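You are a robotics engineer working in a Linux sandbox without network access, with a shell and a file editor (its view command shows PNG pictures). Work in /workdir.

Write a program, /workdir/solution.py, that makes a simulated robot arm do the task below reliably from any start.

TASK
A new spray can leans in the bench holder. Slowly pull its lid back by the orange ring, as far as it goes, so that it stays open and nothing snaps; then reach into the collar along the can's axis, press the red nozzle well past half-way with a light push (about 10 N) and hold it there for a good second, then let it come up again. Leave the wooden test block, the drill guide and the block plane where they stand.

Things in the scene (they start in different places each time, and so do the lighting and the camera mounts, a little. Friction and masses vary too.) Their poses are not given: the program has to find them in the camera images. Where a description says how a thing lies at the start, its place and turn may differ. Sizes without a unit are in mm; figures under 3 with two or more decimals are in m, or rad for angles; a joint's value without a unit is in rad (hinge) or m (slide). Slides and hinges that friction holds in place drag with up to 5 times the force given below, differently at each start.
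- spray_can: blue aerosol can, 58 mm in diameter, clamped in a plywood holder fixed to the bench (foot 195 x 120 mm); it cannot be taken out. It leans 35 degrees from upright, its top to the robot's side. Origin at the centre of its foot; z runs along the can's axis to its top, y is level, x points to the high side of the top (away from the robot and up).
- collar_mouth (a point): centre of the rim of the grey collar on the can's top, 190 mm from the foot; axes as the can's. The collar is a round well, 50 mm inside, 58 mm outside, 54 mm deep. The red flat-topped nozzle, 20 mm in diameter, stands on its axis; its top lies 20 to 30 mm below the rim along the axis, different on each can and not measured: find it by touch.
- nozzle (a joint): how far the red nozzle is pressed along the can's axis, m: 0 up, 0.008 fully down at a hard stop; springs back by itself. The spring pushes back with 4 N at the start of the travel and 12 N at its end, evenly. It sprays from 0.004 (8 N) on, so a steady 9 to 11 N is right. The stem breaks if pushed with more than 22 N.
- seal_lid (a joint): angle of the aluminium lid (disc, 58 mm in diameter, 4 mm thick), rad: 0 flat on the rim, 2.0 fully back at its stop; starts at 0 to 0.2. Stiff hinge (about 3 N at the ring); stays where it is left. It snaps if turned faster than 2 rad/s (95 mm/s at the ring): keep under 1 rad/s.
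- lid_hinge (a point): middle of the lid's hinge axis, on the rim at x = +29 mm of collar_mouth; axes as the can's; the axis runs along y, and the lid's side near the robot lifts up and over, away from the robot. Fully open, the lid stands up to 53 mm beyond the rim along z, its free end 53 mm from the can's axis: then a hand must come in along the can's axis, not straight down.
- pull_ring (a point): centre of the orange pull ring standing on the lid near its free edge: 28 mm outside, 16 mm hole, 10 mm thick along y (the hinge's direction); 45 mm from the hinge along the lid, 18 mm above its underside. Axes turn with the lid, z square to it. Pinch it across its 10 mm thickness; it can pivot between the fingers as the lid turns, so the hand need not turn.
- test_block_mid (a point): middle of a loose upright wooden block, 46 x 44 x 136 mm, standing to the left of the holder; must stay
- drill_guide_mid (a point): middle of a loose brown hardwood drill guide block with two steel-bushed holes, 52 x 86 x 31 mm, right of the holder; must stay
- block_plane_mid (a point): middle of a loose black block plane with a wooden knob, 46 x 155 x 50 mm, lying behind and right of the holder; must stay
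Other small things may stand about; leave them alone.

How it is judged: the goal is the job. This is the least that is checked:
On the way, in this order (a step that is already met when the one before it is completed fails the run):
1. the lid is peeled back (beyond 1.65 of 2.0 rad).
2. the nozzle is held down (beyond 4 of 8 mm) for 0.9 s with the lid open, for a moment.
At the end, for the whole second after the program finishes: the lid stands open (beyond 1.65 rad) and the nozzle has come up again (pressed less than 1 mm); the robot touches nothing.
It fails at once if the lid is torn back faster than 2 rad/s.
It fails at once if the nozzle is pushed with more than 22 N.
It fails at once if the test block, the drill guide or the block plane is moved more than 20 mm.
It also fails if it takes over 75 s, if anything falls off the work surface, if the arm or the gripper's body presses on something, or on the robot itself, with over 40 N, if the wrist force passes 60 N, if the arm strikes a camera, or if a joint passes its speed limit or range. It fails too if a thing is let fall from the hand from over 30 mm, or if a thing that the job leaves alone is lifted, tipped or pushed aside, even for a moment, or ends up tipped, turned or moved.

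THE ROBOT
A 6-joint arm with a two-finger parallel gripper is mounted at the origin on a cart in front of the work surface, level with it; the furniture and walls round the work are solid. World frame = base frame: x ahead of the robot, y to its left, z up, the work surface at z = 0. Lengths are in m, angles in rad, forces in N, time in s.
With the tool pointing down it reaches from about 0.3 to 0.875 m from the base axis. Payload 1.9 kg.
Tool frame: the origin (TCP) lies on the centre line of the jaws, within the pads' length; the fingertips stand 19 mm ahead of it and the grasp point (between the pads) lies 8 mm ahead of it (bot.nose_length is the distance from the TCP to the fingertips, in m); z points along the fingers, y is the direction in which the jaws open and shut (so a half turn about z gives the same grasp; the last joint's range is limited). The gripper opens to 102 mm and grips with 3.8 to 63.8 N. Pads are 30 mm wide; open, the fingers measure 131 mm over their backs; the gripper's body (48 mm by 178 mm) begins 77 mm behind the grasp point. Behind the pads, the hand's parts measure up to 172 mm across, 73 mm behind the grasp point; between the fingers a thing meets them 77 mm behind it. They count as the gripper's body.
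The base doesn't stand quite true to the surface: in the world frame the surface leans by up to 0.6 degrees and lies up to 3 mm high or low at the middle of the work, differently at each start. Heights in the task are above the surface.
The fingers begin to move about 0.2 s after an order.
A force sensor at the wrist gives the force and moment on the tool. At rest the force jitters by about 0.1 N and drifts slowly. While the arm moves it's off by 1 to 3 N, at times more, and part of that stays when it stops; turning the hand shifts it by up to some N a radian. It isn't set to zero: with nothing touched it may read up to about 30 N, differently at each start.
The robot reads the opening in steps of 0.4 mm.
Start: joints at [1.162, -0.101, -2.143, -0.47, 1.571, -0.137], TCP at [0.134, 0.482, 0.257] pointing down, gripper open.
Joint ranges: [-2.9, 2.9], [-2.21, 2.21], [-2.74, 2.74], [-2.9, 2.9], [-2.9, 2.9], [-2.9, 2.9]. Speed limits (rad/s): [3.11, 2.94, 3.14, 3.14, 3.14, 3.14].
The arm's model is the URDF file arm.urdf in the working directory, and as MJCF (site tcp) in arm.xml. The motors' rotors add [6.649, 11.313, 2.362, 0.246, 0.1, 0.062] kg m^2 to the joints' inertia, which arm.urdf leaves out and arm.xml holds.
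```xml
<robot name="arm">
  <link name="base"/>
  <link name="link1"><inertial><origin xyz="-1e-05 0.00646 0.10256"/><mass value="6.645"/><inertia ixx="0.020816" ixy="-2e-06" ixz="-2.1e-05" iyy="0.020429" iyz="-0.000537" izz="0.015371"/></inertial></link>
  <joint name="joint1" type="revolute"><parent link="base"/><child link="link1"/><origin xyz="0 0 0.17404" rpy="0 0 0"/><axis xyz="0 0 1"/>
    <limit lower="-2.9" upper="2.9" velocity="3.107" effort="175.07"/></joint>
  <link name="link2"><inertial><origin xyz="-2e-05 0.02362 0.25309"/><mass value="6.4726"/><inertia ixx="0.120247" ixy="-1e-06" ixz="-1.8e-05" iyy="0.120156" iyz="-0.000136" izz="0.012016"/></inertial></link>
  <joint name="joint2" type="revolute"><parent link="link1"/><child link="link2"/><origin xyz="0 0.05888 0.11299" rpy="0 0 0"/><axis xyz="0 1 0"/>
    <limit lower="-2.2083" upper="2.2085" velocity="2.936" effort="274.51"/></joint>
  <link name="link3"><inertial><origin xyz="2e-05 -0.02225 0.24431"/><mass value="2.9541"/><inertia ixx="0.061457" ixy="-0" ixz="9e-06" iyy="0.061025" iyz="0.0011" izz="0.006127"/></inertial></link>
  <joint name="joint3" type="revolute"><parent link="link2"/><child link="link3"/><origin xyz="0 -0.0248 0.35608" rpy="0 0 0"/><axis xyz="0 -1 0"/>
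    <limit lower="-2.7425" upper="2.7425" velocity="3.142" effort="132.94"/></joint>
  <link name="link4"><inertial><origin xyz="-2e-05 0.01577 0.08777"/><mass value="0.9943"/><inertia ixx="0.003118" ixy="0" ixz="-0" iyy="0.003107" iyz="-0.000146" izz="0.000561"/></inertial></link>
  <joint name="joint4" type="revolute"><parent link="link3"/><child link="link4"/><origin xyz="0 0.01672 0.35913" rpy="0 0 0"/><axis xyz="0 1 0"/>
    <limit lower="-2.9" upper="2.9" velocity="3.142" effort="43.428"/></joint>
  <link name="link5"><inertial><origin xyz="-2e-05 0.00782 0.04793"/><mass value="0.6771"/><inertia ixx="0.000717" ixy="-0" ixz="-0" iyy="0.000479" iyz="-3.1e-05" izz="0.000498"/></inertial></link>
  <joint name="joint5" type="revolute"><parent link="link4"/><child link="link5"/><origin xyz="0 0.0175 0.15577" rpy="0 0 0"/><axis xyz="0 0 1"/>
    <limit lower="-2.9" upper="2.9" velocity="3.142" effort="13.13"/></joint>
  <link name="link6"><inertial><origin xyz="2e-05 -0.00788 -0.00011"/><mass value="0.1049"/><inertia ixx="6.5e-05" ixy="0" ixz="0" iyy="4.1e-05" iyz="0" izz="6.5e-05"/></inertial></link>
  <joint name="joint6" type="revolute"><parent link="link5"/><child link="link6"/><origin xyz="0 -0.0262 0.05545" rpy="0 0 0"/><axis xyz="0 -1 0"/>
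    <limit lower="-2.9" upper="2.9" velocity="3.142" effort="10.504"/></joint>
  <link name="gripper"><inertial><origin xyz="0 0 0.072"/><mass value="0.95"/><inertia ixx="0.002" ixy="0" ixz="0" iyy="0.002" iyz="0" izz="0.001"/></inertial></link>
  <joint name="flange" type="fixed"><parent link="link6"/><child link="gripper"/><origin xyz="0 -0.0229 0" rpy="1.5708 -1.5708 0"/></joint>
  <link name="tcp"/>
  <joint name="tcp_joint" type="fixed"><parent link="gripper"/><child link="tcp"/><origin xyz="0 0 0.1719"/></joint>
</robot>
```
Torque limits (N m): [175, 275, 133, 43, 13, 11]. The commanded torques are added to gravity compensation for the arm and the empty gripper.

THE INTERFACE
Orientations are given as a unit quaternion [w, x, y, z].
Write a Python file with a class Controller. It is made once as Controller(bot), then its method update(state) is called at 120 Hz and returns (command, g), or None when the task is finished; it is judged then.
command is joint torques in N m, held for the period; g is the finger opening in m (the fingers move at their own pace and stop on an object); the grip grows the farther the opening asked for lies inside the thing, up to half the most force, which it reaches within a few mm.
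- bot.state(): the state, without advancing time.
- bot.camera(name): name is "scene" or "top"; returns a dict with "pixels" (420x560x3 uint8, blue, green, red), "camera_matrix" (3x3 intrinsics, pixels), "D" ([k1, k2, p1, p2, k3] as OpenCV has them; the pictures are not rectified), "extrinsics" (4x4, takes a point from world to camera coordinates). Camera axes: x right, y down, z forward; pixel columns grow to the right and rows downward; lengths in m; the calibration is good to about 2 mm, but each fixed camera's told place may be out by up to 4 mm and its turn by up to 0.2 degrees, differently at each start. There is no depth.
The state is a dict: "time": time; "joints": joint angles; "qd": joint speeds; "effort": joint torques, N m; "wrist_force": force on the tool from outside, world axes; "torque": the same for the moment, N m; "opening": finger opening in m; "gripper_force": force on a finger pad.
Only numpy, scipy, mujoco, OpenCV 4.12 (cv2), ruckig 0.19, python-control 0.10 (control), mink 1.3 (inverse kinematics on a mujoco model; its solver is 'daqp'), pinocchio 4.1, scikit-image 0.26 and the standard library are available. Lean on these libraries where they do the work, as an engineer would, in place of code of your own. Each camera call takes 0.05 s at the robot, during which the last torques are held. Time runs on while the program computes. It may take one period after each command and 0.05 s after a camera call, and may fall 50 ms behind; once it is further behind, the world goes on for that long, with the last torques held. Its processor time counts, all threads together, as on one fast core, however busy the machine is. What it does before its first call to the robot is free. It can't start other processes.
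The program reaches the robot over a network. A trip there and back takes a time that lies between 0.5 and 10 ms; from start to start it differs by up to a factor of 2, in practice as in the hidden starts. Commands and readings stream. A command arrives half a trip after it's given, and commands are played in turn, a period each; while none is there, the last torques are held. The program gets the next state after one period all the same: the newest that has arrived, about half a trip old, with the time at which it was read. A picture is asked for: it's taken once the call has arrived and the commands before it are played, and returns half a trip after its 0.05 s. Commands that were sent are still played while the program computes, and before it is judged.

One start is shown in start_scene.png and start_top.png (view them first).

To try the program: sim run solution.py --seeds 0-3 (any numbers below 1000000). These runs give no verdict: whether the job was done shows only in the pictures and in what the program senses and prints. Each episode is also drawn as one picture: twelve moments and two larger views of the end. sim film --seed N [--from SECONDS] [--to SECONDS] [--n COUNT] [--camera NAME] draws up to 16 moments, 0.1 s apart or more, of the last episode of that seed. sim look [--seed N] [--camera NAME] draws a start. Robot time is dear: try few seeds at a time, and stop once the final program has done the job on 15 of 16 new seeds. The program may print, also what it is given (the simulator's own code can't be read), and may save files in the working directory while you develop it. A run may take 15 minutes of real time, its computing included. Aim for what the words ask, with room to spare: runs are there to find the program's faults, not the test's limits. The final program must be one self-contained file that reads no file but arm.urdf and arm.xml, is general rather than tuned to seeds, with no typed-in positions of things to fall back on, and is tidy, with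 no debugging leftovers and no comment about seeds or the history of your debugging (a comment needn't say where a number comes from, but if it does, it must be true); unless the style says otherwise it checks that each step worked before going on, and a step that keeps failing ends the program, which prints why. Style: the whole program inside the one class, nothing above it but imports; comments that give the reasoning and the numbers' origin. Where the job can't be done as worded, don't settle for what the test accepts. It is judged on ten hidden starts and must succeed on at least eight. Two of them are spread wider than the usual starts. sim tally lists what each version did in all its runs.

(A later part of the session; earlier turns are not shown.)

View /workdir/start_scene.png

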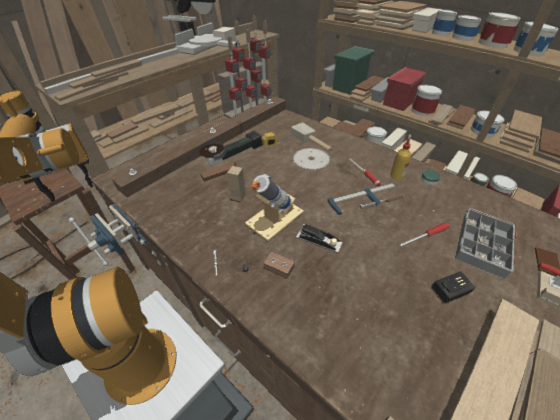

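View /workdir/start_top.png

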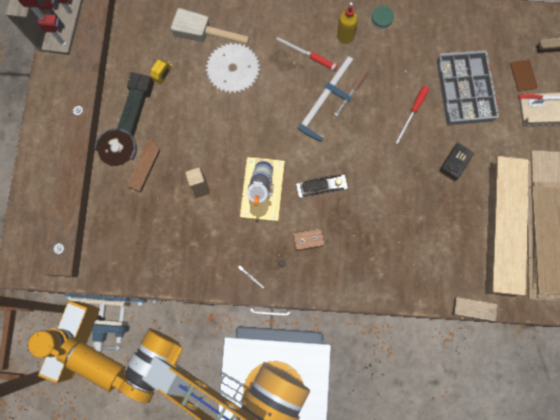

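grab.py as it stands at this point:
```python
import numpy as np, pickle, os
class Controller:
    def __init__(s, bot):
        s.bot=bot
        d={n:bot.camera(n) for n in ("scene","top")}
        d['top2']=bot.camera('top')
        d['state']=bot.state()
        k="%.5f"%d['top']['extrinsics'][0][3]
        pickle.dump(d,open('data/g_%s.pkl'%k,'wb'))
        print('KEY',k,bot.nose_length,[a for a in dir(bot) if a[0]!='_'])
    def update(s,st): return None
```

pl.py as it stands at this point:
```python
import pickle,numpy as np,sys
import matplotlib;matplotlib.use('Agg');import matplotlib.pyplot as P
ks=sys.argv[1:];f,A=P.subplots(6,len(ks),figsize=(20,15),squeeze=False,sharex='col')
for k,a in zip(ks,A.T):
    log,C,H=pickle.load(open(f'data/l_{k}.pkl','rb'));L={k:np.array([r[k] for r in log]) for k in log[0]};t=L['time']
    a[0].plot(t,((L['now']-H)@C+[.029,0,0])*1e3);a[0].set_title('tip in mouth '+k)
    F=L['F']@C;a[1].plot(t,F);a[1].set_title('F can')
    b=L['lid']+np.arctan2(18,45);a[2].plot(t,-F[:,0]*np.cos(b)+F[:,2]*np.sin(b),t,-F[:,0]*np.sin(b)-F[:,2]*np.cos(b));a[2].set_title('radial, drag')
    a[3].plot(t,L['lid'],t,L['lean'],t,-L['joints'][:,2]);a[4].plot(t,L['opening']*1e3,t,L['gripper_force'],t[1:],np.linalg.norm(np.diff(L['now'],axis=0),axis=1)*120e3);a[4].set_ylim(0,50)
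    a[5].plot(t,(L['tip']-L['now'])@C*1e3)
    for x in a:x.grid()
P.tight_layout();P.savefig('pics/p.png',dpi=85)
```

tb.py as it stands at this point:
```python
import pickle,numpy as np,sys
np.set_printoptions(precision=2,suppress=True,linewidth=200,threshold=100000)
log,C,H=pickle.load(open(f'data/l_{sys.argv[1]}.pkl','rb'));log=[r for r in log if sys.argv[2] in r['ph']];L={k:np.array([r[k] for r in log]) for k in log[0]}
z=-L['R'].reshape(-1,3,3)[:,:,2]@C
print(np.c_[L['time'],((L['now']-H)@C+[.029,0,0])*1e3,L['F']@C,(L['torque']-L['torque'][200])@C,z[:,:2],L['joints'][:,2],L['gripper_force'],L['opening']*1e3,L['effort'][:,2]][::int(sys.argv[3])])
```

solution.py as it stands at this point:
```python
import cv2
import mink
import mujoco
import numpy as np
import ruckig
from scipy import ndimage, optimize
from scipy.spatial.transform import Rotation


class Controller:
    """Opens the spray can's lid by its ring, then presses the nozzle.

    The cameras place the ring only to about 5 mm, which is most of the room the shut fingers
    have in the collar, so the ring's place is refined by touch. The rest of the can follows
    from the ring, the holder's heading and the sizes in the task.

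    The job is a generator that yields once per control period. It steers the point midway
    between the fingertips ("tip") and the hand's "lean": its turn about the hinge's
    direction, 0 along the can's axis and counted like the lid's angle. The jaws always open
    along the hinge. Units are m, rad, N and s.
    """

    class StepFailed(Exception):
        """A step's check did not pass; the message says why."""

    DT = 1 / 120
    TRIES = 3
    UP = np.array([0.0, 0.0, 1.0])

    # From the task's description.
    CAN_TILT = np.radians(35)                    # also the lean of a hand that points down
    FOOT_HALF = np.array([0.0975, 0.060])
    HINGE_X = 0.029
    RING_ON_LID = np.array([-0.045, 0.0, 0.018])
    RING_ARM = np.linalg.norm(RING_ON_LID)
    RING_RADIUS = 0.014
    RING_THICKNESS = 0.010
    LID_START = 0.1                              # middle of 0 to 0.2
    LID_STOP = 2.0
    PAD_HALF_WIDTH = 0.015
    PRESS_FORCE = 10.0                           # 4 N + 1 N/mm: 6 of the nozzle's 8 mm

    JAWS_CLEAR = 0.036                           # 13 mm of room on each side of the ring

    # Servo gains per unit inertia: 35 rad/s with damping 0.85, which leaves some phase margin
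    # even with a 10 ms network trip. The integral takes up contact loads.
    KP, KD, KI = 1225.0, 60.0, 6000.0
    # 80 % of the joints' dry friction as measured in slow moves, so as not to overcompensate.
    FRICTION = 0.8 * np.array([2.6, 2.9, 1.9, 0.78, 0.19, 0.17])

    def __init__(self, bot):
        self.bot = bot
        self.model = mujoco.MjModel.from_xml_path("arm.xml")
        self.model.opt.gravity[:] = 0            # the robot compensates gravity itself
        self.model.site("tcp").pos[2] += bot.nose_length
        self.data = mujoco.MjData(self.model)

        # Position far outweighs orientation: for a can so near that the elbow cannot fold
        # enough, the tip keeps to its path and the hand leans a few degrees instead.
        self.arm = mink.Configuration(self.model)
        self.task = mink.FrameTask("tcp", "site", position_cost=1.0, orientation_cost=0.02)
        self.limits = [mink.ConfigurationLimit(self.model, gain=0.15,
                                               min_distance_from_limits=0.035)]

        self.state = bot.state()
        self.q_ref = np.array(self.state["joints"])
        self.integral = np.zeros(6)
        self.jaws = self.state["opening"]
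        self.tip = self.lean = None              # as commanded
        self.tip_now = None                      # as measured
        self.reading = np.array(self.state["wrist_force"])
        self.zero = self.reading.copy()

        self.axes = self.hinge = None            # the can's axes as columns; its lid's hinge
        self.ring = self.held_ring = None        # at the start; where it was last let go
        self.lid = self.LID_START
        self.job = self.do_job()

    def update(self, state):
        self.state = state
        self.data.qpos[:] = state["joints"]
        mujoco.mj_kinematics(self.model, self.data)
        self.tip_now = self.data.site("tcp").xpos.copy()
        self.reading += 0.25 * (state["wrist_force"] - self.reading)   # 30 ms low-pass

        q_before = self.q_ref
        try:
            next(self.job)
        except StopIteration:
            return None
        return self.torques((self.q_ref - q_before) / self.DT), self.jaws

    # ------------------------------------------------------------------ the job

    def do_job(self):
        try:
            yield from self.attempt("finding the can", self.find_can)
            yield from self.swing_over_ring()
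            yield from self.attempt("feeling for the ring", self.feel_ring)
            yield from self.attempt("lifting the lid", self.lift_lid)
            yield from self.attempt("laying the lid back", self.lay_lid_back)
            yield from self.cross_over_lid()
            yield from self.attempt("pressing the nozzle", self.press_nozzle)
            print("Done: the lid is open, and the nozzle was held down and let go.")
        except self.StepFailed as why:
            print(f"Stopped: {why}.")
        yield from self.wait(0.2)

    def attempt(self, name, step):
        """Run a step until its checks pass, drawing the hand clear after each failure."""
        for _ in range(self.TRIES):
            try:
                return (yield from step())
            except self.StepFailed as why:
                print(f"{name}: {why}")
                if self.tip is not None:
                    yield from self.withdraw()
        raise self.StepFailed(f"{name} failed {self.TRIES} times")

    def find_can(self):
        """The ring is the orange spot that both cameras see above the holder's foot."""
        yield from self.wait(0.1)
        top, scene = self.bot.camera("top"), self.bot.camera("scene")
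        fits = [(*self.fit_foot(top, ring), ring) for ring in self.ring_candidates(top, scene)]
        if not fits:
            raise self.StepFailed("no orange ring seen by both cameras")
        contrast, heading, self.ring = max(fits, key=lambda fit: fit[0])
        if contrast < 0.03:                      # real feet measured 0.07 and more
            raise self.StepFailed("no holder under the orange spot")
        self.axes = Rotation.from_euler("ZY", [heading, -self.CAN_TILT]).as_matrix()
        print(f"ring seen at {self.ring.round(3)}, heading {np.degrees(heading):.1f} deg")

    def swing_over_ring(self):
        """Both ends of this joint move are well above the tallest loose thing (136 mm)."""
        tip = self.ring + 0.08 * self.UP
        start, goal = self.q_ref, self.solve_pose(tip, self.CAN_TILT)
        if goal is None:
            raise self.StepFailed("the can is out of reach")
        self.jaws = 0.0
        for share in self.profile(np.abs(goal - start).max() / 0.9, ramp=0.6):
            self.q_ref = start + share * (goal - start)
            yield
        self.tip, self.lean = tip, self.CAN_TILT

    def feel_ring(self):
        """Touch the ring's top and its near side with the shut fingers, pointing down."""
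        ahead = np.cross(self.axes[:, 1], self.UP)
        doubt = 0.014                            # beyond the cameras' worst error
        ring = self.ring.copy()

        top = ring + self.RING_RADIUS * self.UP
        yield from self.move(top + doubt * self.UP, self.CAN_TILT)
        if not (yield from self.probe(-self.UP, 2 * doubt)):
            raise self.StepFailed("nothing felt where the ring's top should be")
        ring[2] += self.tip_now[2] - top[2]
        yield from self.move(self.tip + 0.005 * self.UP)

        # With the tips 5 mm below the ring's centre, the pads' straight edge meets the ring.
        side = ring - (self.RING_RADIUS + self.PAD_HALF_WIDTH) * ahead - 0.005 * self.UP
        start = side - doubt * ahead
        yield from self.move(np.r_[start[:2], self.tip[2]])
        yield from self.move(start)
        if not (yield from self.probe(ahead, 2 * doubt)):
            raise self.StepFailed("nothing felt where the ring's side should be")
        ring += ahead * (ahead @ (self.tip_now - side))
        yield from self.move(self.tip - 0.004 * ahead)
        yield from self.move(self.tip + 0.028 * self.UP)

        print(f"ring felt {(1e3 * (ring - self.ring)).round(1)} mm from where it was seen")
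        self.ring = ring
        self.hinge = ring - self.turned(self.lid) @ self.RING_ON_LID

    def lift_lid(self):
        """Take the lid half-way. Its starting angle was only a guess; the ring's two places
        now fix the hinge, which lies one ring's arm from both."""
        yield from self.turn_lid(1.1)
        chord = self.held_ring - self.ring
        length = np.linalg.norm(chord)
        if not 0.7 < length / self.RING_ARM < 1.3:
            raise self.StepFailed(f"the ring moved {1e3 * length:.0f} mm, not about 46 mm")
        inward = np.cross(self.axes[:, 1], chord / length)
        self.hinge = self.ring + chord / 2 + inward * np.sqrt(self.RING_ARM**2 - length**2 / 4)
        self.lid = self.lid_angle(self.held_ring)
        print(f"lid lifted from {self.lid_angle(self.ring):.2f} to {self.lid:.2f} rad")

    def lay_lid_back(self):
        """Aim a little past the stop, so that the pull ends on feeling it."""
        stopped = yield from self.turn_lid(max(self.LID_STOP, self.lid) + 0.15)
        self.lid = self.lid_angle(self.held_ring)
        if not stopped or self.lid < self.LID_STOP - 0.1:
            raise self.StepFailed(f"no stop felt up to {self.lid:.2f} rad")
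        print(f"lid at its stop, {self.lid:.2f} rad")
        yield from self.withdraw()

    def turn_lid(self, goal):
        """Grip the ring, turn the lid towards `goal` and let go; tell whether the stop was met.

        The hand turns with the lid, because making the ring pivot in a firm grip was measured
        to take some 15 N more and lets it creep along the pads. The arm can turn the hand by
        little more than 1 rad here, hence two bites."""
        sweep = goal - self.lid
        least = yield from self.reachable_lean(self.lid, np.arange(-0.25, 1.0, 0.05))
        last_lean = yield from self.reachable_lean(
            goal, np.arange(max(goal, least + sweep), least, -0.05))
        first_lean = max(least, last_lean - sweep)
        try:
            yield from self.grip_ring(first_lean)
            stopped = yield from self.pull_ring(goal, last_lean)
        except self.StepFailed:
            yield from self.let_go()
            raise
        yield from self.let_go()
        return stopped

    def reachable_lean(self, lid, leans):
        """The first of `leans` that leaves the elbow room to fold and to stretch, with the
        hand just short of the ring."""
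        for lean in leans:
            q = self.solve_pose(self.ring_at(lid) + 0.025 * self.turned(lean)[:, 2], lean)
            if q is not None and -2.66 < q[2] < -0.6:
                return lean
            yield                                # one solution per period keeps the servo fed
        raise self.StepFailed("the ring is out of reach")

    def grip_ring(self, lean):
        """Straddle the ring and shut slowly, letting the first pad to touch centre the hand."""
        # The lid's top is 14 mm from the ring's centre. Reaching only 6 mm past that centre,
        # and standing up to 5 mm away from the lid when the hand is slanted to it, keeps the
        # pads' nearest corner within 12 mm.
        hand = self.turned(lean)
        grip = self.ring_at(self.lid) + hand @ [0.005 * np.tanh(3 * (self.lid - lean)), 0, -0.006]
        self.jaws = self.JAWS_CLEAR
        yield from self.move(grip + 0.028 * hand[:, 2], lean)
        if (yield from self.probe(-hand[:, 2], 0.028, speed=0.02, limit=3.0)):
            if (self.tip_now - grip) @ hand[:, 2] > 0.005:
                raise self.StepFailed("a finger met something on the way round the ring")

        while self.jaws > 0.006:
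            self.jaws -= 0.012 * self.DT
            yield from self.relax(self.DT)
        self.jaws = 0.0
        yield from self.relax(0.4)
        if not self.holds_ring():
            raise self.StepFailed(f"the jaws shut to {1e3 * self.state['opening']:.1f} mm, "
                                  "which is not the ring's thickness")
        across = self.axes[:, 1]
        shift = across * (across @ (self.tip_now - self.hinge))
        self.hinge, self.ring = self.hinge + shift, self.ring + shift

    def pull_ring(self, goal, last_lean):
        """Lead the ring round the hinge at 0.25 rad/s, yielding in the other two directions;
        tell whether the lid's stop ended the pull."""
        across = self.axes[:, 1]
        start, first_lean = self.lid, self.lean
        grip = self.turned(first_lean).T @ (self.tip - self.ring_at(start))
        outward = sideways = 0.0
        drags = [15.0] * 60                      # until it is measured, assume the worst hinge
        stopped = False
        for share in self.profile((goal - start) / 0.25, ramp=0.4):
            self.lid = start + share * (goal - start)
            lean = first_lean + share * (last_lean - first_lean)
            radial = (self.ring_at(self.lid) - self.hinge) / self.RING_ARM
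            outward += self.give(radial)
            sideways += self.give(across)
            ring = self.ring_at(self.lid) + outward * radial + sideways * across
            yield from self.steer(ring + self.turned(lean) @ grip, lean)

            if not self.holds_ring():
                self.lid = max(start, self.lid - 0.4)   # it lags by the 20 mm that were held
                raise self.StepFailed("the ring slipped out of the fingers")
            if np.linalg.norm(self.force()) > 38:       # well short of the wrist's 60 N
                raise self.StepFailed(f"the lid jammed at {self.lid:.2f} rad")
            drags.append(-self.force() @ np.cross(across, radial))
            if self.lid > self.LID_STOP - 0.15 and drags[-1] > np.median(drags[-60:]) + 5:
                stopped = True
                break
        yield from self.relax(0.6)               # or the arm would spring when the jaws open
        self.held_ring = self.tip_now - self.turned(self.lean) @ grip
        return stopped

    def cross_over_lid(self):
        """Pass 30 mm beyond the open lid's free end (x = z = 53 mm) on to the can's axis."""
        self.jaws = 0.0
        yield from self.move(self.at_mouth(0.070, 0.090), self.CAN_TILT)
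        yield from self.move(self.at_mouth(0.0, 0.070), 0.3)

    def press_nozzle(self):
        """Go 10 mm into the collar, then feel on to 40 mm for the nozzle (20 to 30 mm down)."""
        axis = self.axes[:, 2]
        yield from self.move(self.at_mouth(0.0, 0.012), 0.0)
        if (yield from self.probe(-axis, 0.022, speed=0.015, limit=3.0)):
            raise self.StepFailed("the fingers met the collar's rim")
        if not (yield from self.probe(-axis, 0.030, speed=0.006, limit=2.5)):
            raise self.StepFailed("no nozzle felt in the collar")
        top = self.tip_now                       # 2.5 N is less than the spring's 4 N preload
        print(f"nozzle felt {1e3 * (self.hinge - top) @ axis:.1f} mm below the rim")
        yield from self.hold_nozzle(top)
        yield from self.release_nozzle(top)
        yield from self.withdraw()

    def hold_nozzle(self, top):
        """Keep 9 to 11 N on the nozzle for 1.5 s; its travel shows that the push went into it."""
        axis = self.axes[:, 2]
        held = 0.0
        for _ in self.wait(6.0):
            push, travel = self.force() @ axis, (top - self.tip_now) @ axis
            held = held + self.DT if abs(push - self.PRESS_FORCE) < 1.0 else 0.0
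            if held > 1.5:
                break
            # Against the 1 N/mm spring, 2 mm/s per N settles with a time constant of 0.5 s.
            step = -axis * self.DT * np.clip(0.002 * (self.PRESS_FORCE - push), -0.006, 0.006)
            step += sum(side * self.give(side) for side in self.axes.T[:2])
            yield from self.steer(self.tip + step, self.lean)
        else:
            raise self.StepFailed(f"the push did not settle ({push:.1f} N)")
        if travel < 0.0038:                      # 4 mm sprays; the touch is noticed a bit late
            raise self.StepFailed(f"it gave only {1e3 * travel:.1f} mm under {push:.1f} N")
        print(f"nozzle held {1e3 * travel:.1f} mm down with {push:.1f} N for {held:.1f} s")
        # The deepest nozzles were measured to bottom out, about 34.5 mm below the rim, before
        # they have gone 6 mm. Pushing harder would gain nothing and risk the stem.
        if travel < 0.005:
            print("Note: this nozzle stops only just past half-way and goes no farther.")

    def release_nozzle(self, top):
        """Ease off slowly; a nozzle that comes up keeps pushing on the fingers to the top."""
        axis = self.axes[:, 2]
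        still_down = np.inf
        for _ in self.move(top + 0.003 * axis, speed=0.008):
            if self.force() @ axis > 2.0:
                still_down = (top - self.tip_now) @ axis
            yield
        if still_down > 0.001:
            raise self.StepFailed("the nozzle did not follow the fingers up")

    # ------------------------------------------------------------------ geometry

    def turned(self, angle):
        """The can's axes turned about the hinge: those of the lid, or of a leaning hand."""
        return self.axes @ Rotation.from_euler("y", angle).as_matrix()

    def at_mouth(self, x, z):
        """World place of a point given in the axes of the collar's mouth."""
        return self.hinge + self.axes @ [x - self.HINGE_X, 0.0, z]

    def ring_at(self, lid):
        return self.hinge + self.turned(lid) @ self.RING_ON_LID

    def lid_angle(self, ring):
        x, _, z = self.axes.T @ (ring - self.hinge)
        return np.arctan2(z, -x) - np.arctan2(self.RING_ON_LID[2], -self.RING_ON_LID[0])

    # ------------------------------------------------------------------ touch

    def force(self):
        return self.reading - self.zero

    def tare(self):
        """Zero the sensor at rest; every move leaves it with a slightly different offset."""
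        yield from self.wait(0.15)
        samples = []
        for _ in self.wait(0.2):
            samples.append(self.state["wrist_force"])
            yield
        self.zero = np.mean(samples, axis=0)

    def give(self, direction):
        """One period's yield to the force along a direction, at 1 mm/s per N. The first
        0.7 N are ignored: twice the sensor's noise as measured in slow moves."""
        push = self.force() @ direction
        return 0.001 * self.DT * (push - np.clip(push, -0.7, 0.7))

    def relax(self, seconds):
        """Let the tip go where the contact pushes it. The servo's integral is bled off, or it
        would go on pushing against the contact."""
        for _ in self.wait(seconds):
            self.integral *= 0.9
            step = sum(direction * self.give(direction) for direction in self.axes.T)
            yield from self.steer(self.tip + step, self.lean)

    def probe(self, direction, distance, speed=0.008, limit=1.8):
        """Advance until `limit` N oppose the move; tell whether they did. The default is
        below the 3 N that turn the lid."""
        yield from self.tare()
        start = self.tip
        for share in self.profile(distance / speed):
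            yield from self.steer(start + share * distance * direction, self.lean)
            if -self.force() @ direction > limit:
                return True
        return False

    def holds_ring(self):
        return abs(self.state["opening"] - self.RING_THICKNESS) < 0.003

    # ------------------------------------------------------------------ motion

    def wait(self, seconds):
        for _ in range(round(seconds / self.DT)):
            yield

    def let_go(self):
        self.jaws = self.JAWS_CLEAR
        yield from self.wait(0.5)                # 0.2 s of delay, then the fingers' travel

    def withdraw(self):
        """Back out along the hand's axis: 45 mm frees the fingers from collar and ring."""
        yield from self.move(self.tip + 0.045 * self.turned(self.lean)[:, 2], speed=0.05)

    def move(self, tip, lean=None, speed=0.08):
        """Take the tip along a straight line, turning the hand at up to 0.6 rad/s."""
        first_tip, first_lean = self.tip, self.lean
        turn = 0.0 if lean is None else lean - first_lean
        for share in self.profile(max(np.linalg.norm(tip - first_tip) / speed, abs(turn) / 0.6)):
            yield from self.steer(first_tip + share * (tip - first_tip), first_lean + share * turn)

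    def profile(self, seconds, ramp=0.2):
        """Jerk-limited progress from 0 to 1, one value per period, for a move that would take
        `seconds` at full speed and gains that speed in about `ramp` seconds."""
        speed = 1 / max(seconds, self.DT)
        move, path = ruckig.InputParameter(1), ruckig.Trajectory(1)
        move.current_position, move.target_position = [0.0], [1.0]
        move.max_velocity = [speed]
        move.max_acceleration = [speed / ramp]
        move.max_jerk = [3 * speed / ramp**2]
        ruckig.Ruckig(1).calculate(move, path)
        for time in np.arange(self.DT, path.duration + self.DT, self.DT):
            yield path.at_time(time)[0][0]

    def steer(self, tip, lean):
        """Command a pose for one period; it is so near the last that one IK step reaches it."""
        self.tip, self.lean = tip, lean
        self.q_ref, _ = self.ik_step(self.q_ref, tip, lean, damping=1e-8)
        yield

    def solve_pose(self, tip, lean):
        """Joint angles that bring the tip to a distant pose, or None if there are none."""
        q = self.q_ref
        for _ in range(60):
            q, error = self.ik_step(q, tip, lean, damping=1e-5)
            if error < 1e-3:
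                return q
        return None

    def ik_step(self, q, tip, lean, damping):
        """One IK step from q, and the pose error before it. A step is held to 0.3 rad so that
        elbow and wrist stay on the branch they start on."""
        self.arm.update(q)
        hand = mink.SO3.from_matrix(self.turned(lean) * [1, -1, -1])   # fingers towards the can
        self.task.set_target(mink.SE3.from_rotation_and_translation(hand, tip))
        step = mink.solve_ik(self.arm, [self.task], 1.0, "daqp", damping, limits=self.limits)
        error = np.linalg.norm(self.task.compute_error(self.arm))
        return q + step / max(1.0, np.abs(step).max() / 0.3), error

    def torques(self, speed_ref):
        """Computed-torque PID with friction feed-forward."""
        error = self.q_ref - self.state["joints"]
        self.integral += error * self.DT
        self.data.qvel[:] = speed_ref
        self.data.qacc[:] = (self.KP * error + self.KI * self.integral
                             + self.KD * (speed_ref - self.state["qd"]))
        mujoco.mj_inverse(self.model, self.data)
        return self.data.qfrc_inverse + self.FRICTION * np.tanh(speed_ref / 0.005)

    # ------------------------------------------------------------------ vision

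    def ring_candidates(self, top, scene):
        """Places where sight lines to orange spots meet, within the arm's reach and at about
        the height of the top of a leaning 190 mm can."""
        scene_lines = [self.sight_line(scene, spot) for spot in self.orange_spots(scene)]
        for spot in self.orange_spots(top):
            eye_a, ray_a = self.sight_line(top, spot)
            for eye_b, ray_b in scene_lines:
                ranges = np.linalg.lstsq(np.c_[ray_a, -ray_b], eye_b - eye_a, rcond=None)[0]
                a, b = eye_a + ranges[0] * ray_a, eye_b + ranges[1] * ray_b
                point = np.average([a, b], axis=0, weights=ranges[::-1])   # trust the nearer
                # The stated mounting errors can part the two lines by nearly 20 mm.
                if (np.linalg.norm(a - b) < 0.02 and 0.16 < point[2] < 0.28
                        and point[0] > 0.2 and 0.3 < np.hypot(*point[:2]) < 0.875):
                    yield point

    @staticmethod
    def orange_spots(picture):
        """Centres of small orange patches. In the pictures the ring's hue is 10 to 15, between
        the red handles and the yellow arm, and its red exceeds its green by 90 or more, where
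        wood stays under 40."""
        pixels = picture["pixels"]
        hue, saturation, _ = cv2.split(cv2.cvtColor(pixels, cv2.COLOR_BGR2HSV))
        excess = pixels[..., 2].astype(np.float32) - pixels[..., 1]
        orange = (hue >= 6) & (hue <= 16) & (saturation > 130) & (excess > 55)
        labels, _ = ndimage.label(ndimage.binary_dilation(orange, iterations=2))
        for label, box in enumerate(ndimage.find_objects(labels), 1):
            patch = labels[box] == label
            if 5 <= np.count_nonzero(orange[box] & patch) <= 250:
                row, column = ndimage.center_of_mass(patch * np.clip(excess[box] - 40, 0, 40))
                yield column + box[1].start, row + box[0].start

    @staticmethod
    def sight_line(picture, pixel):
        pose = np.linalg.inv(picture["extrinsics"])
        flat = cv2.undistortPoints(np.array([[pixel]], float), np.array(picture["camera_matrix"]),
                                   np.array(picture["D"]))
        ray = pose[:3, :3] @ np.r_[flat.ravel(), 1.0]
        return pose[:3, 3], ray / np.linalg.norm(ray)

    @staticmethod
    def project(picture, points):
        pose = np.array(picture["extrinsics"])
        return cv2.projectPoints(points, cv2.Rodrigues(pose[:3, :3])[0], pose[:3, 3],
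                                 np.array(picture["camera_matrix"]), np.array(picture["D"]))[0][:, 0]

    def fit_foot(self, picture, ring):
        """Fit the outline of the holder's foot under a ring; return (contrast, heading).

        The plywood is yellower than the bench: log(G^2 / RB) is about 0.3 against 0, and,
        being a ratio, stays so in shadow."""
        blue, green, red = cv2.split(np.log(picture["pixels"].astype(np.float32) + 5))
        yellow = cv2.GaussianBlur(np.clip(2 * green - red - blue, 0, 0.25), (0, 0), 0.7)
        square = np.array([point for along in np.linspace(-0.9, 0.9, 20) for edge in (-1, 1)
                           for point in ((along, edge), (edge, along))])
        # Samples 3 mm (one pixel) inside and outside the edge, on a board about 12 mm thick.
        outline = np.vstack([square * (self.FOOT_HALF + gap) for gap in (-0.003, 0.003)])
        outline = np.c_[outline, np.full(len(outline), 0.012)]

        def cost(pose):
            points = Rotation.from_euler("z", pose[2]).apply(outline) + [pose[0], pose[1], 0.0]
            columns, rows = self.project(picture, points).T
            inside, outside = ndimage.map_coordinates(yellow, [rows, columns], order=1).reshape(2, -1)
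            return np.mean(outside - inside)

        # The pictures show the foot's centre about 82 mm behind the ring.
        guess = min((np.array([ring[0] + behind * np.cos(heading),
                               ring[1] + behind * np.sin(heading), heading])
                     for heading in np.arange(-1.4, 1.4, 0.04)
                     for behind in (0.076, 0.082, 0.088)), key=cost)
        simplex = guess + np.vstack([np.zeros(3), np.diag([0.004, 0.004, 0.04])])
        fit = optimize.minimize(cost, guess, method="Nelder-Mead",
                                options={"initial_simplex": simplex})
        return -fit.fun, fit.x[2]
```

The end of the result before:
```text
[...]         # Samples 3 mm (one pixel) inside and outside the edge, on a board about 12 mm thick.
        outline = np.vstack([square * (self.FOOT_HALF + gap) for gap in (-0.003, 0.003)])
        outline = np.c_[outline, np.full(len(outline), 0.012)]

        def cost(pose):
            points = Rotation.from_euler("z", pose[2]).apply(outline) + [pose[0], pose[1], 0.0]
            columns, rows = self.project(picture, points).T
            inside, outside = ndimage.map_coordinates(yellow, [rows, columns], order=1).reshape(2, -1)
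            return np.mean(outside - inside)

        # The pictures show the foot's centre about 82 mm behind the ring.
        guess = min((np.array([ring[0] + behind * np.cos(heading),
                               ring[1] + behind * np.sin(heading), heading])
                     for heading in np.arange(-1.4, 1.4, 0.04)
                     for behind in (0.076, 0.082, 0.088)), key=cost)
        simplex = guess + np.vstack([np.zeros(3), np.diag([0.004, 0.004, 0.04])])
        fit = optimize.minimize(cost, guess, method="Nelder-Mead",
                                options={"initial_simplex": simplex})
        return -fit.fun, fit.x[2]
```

```bash
cd /workdir; for s in 103 122 123 127 100; do k=$(sim run grab.py --seeds $s | awk '/KEY/{print $2}'); mv data/g_$k.pkl data/s$s.pkl; done
cat > v3.py <<'E'
import pickle,numpy as np,cv2,solution
c=solution.Controller.__new__(solution.Controller);rows=[[],[]]
for i in(103,122,123,127,100):
    d=pickle.load(open(f'data/s{i}.pkl','rb'));r=list(c.ring_candidates(d['top'],d['scene']))[0];f=c.fit_foot(d['top'],r);print(i,r,f,c.fit_foot(d['scene'],r))
    for k,n in enumerate(('top','scene')):
        u=c.project(d[n],r[None])[0];x,y=u.astype(int);w=(48,16)[k];z=192//w
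        im=cv2.resize(d[n]['pixels'][y-w:y+w,x-w:x+w],None,fx=z,fy=z,interpolation=cv2.INTER_NEAREST)
        for s in c.orange_spots(d[n]):cv2.circle(im,tuple(((np.array(s)+.5-[x-w,y-w])*z).astype(int).tolist()),3,(255,0,0),-1)
        rows[k].append(im)
cv2.imwrite('pics/f.png',np.vstack([np.hstack(r) for r in rows]))
E
python3 v3.py
```

View /workdir/pics/f.png

```text
103 [ 0.57378775 -0.15075226  0.19736986] (np.float64(0.10268745571374893), np.float64(-0.02351804796814319)) (np.float64(0.06320425122976303), np.float64(-0.015533205216421701))
122 [ 0.46072436 -0.05857797  0.22260913] (np.float64(0.04448891431093216), np.float64(-0.1430639509424161)) (np.float64(0.0455787293612957), np.float64(-0.1289446735082445))
123 [ 0.56684188 -0.09310236  0.20970845] (np.float64(0.05645070597529411), np.float64(-0.2413469126346266)) (np.float64(0.03009461797773838), np.float64(-0.28844191138300435))
127 [ 0.56146002 -0.03414026  0.20814144] (np.float64(0.07826735079288483), np.float64(0.2924924067590239)) (np.float64(0.046828337013721466), np.float64(0.293173480091501))
100 [0.54801438 0.14879707 0.23210182] (np.float64(0.0991927981376648), np.float64(0.06356038476815168)) (np.float64(0.03729552775621414), np.float64(0.07997179350820588))
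```

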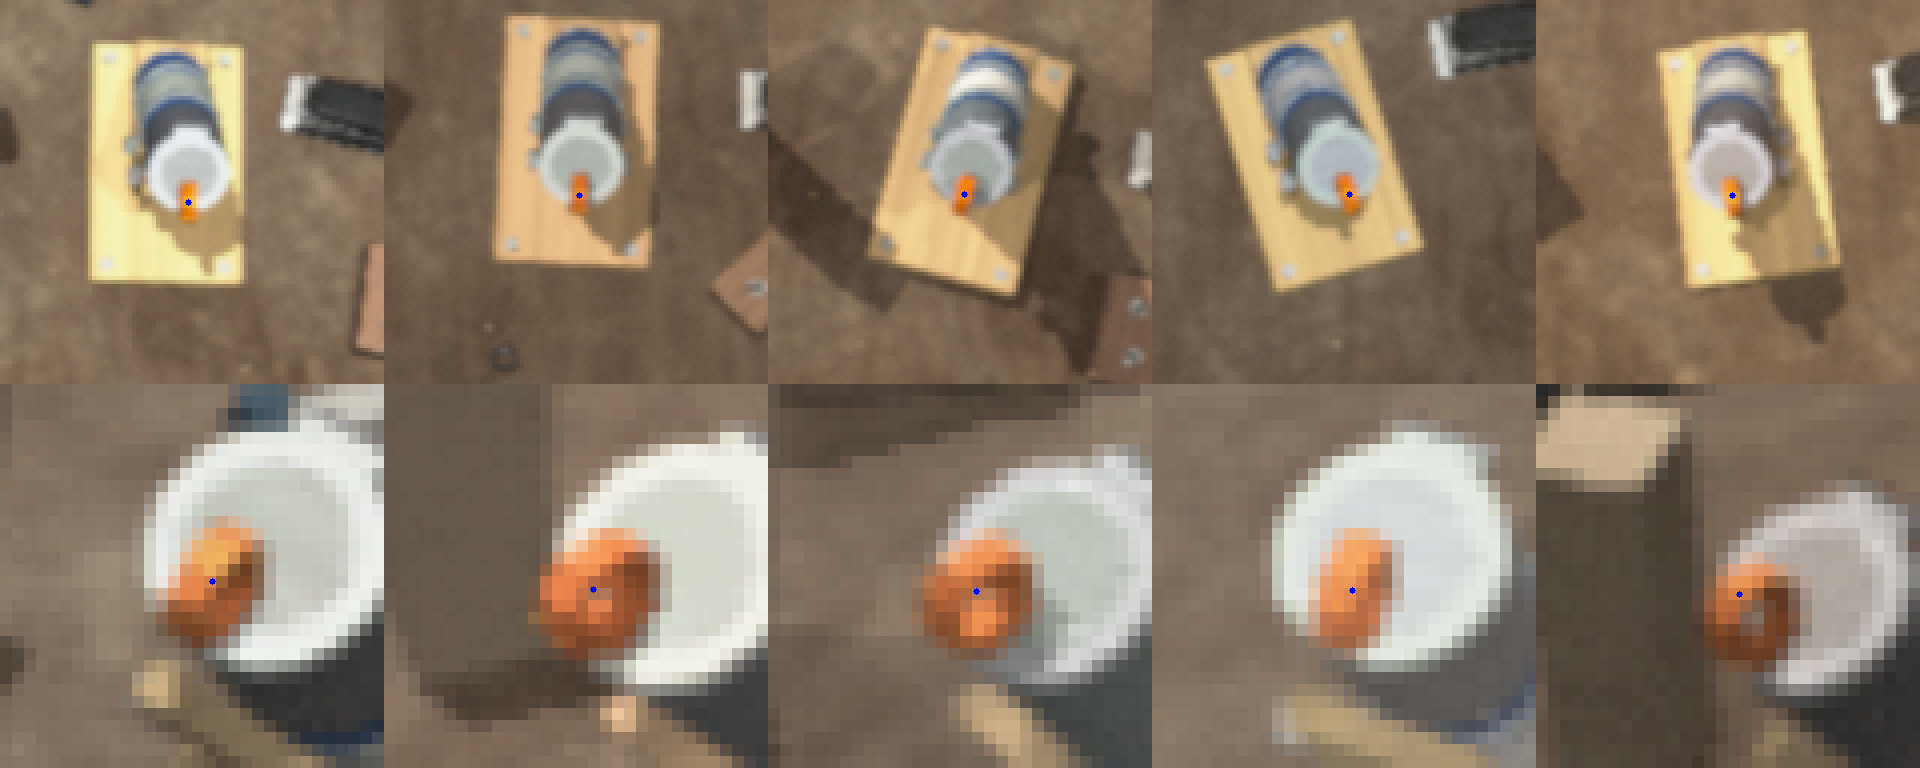

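```bash
cd /workdir; cp solution.py old.py; cat edh.py > ed.py; cat >> ed.py <<'E'
between('        """Centres of small orange patches.',"        labels, _ =",'''        """Centres of small orange patches. In the pictures the ring's hue is 10 to 15, between
        the red handles and the yellow arm. Pixels are weighted by log(R/G), about 0.5 and more
        on the ring and 0.2 on wood, so that the ring's shaded side counts like its lit one."""
        pixels = picture["pixels"]
        hue, saturation, _ = cv2.split(cv2.cvtColor(pixels, cv2.COLOR_BGR2HSV))
        _, green, red = cv2.split(pixels.astype(np.float32) + 5)
        orange = (hue >= 6) & (hue <= 16) & (saturation > 130) & (red - green > 55)
        weight = np.clip(np.log(red / green) - 0.32, 1e-6, 0.15)
''')
rep("patch * np.clip(excess[box] - 40, 0, 40)","patch * weight[box]")
between("        The plywood is yellower","        square =",'''        The plywood is yellower than the bench, which fills most of the picture: its log(G/B)
        is about 0.2 higher and, being a ratio, stays so in shadow and in tinted light."""
        blue, green, _ = cv2.split(picture["pixels"].astype(np.float32) + 5)
        yellow = np.log(green / blue)
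        yellow = cv2.GaussianBlur(np.clip(yellow - np.median(yellow), 0, 0.2), (0, 0), 0.7)
''')
rep('''        doubt = 0.014                            # beyond the cameras' worst error
''','''        # Mounting errors tell most in height, because both cameras look steeply down.
        doubt_up, doubt_ahead = 0.026, 0.016
''')
rep("top + doubt * self.UP","top + doubt_up * self.UP");rep("-self.UP, 2 * doubt)","-self.UP, 2 * doubt_up)")
rep("side - doubt * ahead","side - doubt_ahead * ahead");rep("ahead, 2 * doubt)","ahead, 2 * doubt_ahead)")
rep("JAWS_CLEAR = 0.036                           # 13 mm","JAWS_CLEAR = 0.038                           # 14 mm")
rep('''    The cameras place the ring only to about 5 mm, which is most of the room the shut fingers
    have in the collar, so''','''    The cameras can misplace the ring by 10 mm and more, while the shut fingers have about 7 mm
    of room in the collar, so''')
between("    of room in the collar, so","\n    The job is a gen",'''    of room in the collar, so the ring's place is refined by touch. The rest of the can follows
    from the ring, the holder's heading and the sizes in the task.
''')
rep('''        yield from self.move(self.at_mouth(0.0, 0.012), 0.0)
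''','''        yield from self.move(self.at_mouth(0.0, 0.012) + self.slant_allowance(), 0.0, speed=0.05)
''')
rep('''    def hold_nozzle(self''','''    def slant_allowance(self):
        """Where the elbow's limit slants the hand, how far off the can's axis the tip must run
        to centre the fingers' 35 mm in the collar. Zero for all but the nearest cans."""
        axis, q = self.axes[:, 2], self.q_ref
        for _ in range(50):
            q, _ = self.ik_step(q, self.at_mouth(0.0, -0.035), 0.0, damping=1e-5)
        hand = -self.arm.data.site("tcp").xmat.reshape(3, 3)[:, 2]
        return -0.035 / 2 * (hand / (hand @ axis) - axis)

    def hold_nozzle(self''')
rep('''        yield from self.release_nozzle(top)
        yield from self.withdraw()
''','''        yield from self.release_nozzle(top)
        yield from self.withdraw()
''')
rep("self.turned(self.lean)[:, 2], speed=0.05)","self.turned(self.lean)[:, 2], speed=0.035)")
open('solution.py','w').write(s)
E
python3 ed.py; cat > v4.py <<'E'
import pickle,numpy as np,solution,old
np.set_printoptions(precision=4,suppress=True)
for i in[*range(12),103,122,123,127,100]:
    d=pickle.load(open(f'data/s{i}.pkl','rb'));print(i,end=' ')
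    for M in(old,solution):
        c=M.Controller.__new__(M.Controller);r,=c.ring_candidates(d['top'],d['scene']);print(r,np.array(c.fit_foot(d['top'],r)),end=' | ')
    print('scene %.3f'%c.fit_foot(d['scene'],r)[1],'false %.3f'%max(c.fit_foot(d['top'],r+o)[0] for o in([0,.25,0],[.3,0,0],[0,-.25,0])))
E
python3 v4.py; cat solution.py tail_dev.py > dev.py; (sim run dev.py --seeds 113; sim run dev.py --seeds 103) | tee out.txt;  python3 pl.py $(grep LOG out.txt | awk '{print $2}' | uniq); python3 tb.py $(grep LOG out.txt | awk '{print $2}' | head -1) press 40
```

View /workdir/pics/p.png

```text
0 [ 0.559  -0.1521  0.2205] [ 0.0914 -0.5901] | [ 0.5591 -0.1529  0.2176] [ 0.0569 -0.5908] | scene -0.601 false 0.020
1 [0.4912 0.174  0.2128] [0.0996 0.3197] | [0.4911 0.174  0.2115] [0.0853 0.3189] | scene 0.305 false 0.017
2 [ 0.4539 -0.0744  0.2155] [ 0.1079 -0.3393] | [ 0.4541 -0.0748  0.2131] [ 0.0648 -0.3369] | scene -0.340 false 0.003
3 [ 0.4565 -0.1993  0.2203] [ 0.0917 -0.0275] | [ 0.4573 -0.1992  0.2162] [ 0.0682 -0.0284] | scene -0.028 false 0.003
4 [0.5656 0.0165 0.2297] [ 0.0991 -0.1197] | [0.5656 0.0159 0.2261] [ 0.0721 -0.1183] | scene -0.114 false 0.004
5 [0.4604 0.114  0.2196] [ 0.1207 -0.1481] | [0.4606 0.1141 0.2168] [ 0.0664 -0.1479] | scene -0.136 false 0.004
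6 [ 0.5319 -0.0089  0.2206] [ 0.0739 -0.1371] | [ 0.5311 -0.0091  0.2186] [ 0.0536 -0.138 ] | scene -0.143 false 0.004
7 [0.5939 0.0358 0.2214] [ 0.0715 -0.4866] | [0.5939 0.0357 0.2167] [ 0.0514 -0.4831] | scene -0.462 false 0.008
8 [0.5026 0.0901 0.2219] [ 0.1106 -0.0652] | [0.503  0.0895 0.2189] [ 0.0611 -0.0643] | scene -0.061 false 0.003
9 [ 0.506  -0.1625  0.2136] [ 0.0981 -0.1404] | [ 0.505  -0.1627  0.211 ] [ 0.0529 -0.1418] | scene 0.667 false 0.003
10 [0.5254 0.0365 0.2232] [ 0.1091 -0.0237] | [0.5259 0.037  0.2219] [ 0.0631 -0.0234] | scene -0.033 false 0.002
11 [0.5151 0.1313 0.2155] [ 0.094 -0.177] | [0.5148 0.1311 0.2142] [ 0.0682 -0.1724] | scene -0.174 false 0.006
103 [ 0.5738 -0.1508  0.1974] [ 0.1027 -0.0235] | [ 0.5748 -0.151   0.1918] [ 0.0559 -0.0234] | scene -0.024 false 0.003
122 [ 0.4607 -0.0586  0.2226] [ 0.0445 -0.1431] | [ 0.4612 -0.0589  0.2197] [ 0.053  -0.1444] | scene -0.152 false 0.005
123 [ 0.5668 -0.0931  0.2097] [ 0.0565 -0.2413] | [ 0.5673 -0.0935  0.2077] [ 0.048 -0.249] | scene -0.277 false 0.005
127 [ 0.5615 -0.0341  0.2081] [0.0783 0.2925] | [ 0.5617 -0.0341  0.2049] [0.0725 0.2931] | scene 0.293 false 0.003
100 [0.548  0.1488 0.2321] [0.0992 0.0636] | [0.5472 0.1484 0.2287] [0.0585 0.0625] | scene 0.034 false 0.008
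seed 113: ran (53.38 s, 0.24 s of it while the program computed)
  peaks (forces smoothed over 0.04 s; joint_speed as a share of its limit): {'wrist_N': 15.82, 'joint_speed': 0.37}
  printed:
    ring seen at [ 0.413 -0.108  0.215], heading 3.2 deg
    ring felt [-3.4 -0.2  6. ] mm from where it was seen
    lid lifted from 0.15 to 1.13 rad
    lid at its stop, 2.03 rad
    nozzle felt 28.9 mm below the rim
    nozzle held 6.0 mm down with 10.0 N for 1.5 s
    Done: the lid is open, and the nozzle was held down and let go.
    LOG 0.4096
seed 113 drawn, picture: /workdir/pics/film_70_113.png
1 run
seed 103: ran (50.69 s, 0.25 s of it while the program computed)
  peaks (forces smoothed over 0.04 s; joint_speed as a share of its limit): {'wrist_N': 17.67, 'joint_speed': 0.44}
  printed:
    ring seen at [ 0.575 -0.151  0.192], heading -1.3 deg
    ring felt [-7.3  0.2 18. ] mm from where it was seen
    lid lifted from 0.02 to 1.05 rad
    lid at its stop, 2.02 rad
    nozzle felt 22.7 mm below the rim
    nozzle held 6.1 mm down with 10.0 N for 1.5 s
    Done: the lid is open, and the nozzle was held down and let go.
    LOG 0.5674
seed 103 drawn, picture: /workdir/pics/film_71_103.png
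1 run
[[ 39.     0.22  -0.04  70.04   0.21  -0.2   -0.01   0.06  -0.18  -0.02   0.29   0.    -2.57   0.     0.39  22.44]
 [ 39.33  -0.23   0.09  59.49   0.48   0.32   0.4    0.04  -0.12  -0.03   0.24  -0.    -2.62   0.     0.39  17.79]
 [ 39.67  -0.51   0.16  42.9   -0.27  -0.22   0.06   0.05  -0.03  -0.03   0.16  -0.    -2.7    0.     0.39  23.87]
 [ 40.    -0.59   0.14  26.24  -0.05   0.65   0.26   0.01  -0.03  -0.04   0.14  -0.03  -2.71   0.     0.39  16.05]
 [ 40.33  -0.66   0.15  12.2    0.22  -0.18  -0.19  -0.01  -0.01   0.02   0.13  -0.06  -2.71   0.     0.39  13.68]
 [ 40.67  -0.42   0.18  12.26   0.19  -0.15   0.39   0.     0.     0.     0.13  -0.06  -2.71   0.     0.39  13.57]
 [ 41.    -1.16   0.28  10.39   0.19   0.13  -0.03   0.01  -0.01   0.02   0.13  -0.06  -2.71   0.     0.39  14.31]
 [ 41.33  -0.83   0.19   5.55  -0.36  -0.06   0.24   0.    -0.01  -0.01   0.12  -0.06  -2.71   0.     0.39  14.18]
 [ 41.67  -0.77   0.2    0.58   0.14   0.14  -0.02   0.02  -0.01   0.01   0.12  -0.05  -2.71   0.     0.39  13.73]
 [ 42.    -0.75   0.19  -4.43  -0.15  -0.17  -0.07   0.02  -0.01   0.01   0.12  -0.05  -2.71   0.     0.39  13.4 ]
 [ 42.33  -0.74   0.19  -9.34   0.06  -0.14  -0.24   0.02   0.    -0.01   0.11  -0.05  -2.71   0.     0.39  12.67]
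 [ 42.67  -0.57   0.19  -9.95  -0.09   0.13  -0.11   0.01  -0.    -0.02   0.11  -0.05  -2.71   0.     0.39  12.25]
 [ 43.    -0.91   0.24 -10.32  -0.14  -0.13  -0.07   0.03   0.    -0.01   0.11  -0.05  -2.71   0.     0.39  12.17]
 [ 43.33  -0.8    0.18 -12.15   0.09   0.04   0.02   0.03  -0.01  -0.01   0.11  -0.05  -2.71   0.     0.39  11.51]
 [ 43.67  -0.73   0.18 -14.12  -0.09  -0.26   0.22   0.02   0.    -0.02   0.11  -0.04  -2.71   0.     0.39  11.16]
 [ 44.    -0.73   0.18 -16.12   0.12  -0.18  -0.03   0.01  -0.    -0.02   0.11  -0.04  -2.71   0.     0.39  10.48]
 [ 44.33  -0.74   0.19 -18.12   0.06  -0.27  -0.03   0.03   0.01   0.     0.1   -0.04  -2.71   0.     0.39   9.98]
 [ 44.67  -0.75   0.2  -20.13   0.18  -0.37  -0.17   0.03   0.01  -0.01   0.1   -0.04  -2.71   0.     0.39   9.64]
 [ 45.    -0.78   0.2  -22.14  -0.18  -0.16  -0.03   0.02   0.    -0.02   0.1   -0.04  -2.71   0.     0.39   9.44]
 [ 45.33  -0.77   0.21 -24.14   0.07   0.02  -0.28   0.05   0.02  -0.01   0.09  -0.03  -2.71   0.     0.39   9.27]
 [ 45.67  -0.77   0.21 -26.15   0.04  -0.05  -0.22   0.04   0.02  -0.02   0.09  -0.03  -2.71   0.     0.39   9.15]
 [ 46.    -0.76   0.21 -28.15   0.03  -0.14  -0.1    0.03   0.    -0.01   0.08  -0.03  -2.71   0.     0.39   8.59]
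 [ 46.33  -0.74   0.19 -30.    -1.17   0.67   4.93   0.21   0.28  -0.04   0.08  -0.03  -2.71   2.4    0.39   8.77]
 [ 46.67  -0.77   0.21 -32.01  -0.43   0.47   6.79   0.17   0.16  -0.03   0.07  -0.02  -2.71   3.4    0.39   8.6 ]
 [ 47.    -0.8    0.21 -33.61   0.29   0.68   8.29   0.22   0.04  -0.05   0.07  -0.02  -2.71   4.18   0.39   8.11]
 [ 47.33  -0.82   0.21 -34.42   0.85   0.71   9.25   0.26  -0.1   -0.03   0.06  -0.02  -2.71   4.59   0.39   7.92]
 [ 47.67  -0.81   0.21 -34.84   1.     0.6    9.71   0.23  -0.08  -0.04   0.06  -0.02  -2.71   4.84   0.39   7.75]
 [ 48.    -0.81   0.21 -34.87   0.94   0.64  10.07   0.24  -0.07  -0.03   0.06  -0.02  -2.71   4.98   0.39   7.74]
 [ 48.33  -0.8    0.22 -34.86   0.52   0.29   9.98   0.16   0.01  -0.02   0.06  -0.02  -2.71   4.91   0.39   7.83]
 [ 48.67  -0.8    0.22 -34.86   0.5    0.29  10.03   0.14   0.01  -0.02   0.06  -0.02  -2.71   4.92   0.39   7.8 ]
 [ 49.    -0.77   0.21 -33.51  -0.78   0.86   8.69   0.3    0.19  -0.02   0.07  -0.02  -2.71   4.09   0.39   8.56]
 [ 49.33  -0.78   0.18 -30.91   0.45   1.06   5.56   0.33   0.03  -0.02   0.07  -0.02  -2.71   2.86   0.39   9.63]
 [ 49.67  -1.03   0.2  -28.45   0.28   0.15   0.51   0.04   0.02  -0.02   0.08  -0.03  -2.71   0.     0.39  11.17]
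 [ 50.    -0.74   0.02 -26.06  -0.02  -0.13  -0.2    0.03   0.01  -0.03   0.09  -0.03  -2.71   0.     0.39  12.23]
 [ 50.33  -0.42   0.18 -21.59   0.27   0.09  -0.28   0.05   0.    -0.03   0.09  -0.04  -2.71   0.     0.39  13.04]
 [ 50.67  -0.49   0.1   -9.87   0.07  -0.29   0.01   0.03   0.    -0.02   0.11  -0.05  -2.71   0.     0.39  14.49]
 [ 51.    -0.5    0.08   1.79   0.24  -0.28   0.14   0.    -0.01  -0.02   0.12  -0.05  -2.71   0.     0.39  15.85]
 [ 51.33  -0.51   0.09  13.47   0.18  -0.2    0.21   0.01  -0.01   0.     0.13  -0.06  -2.71   0.     0.39  17.26]]
```

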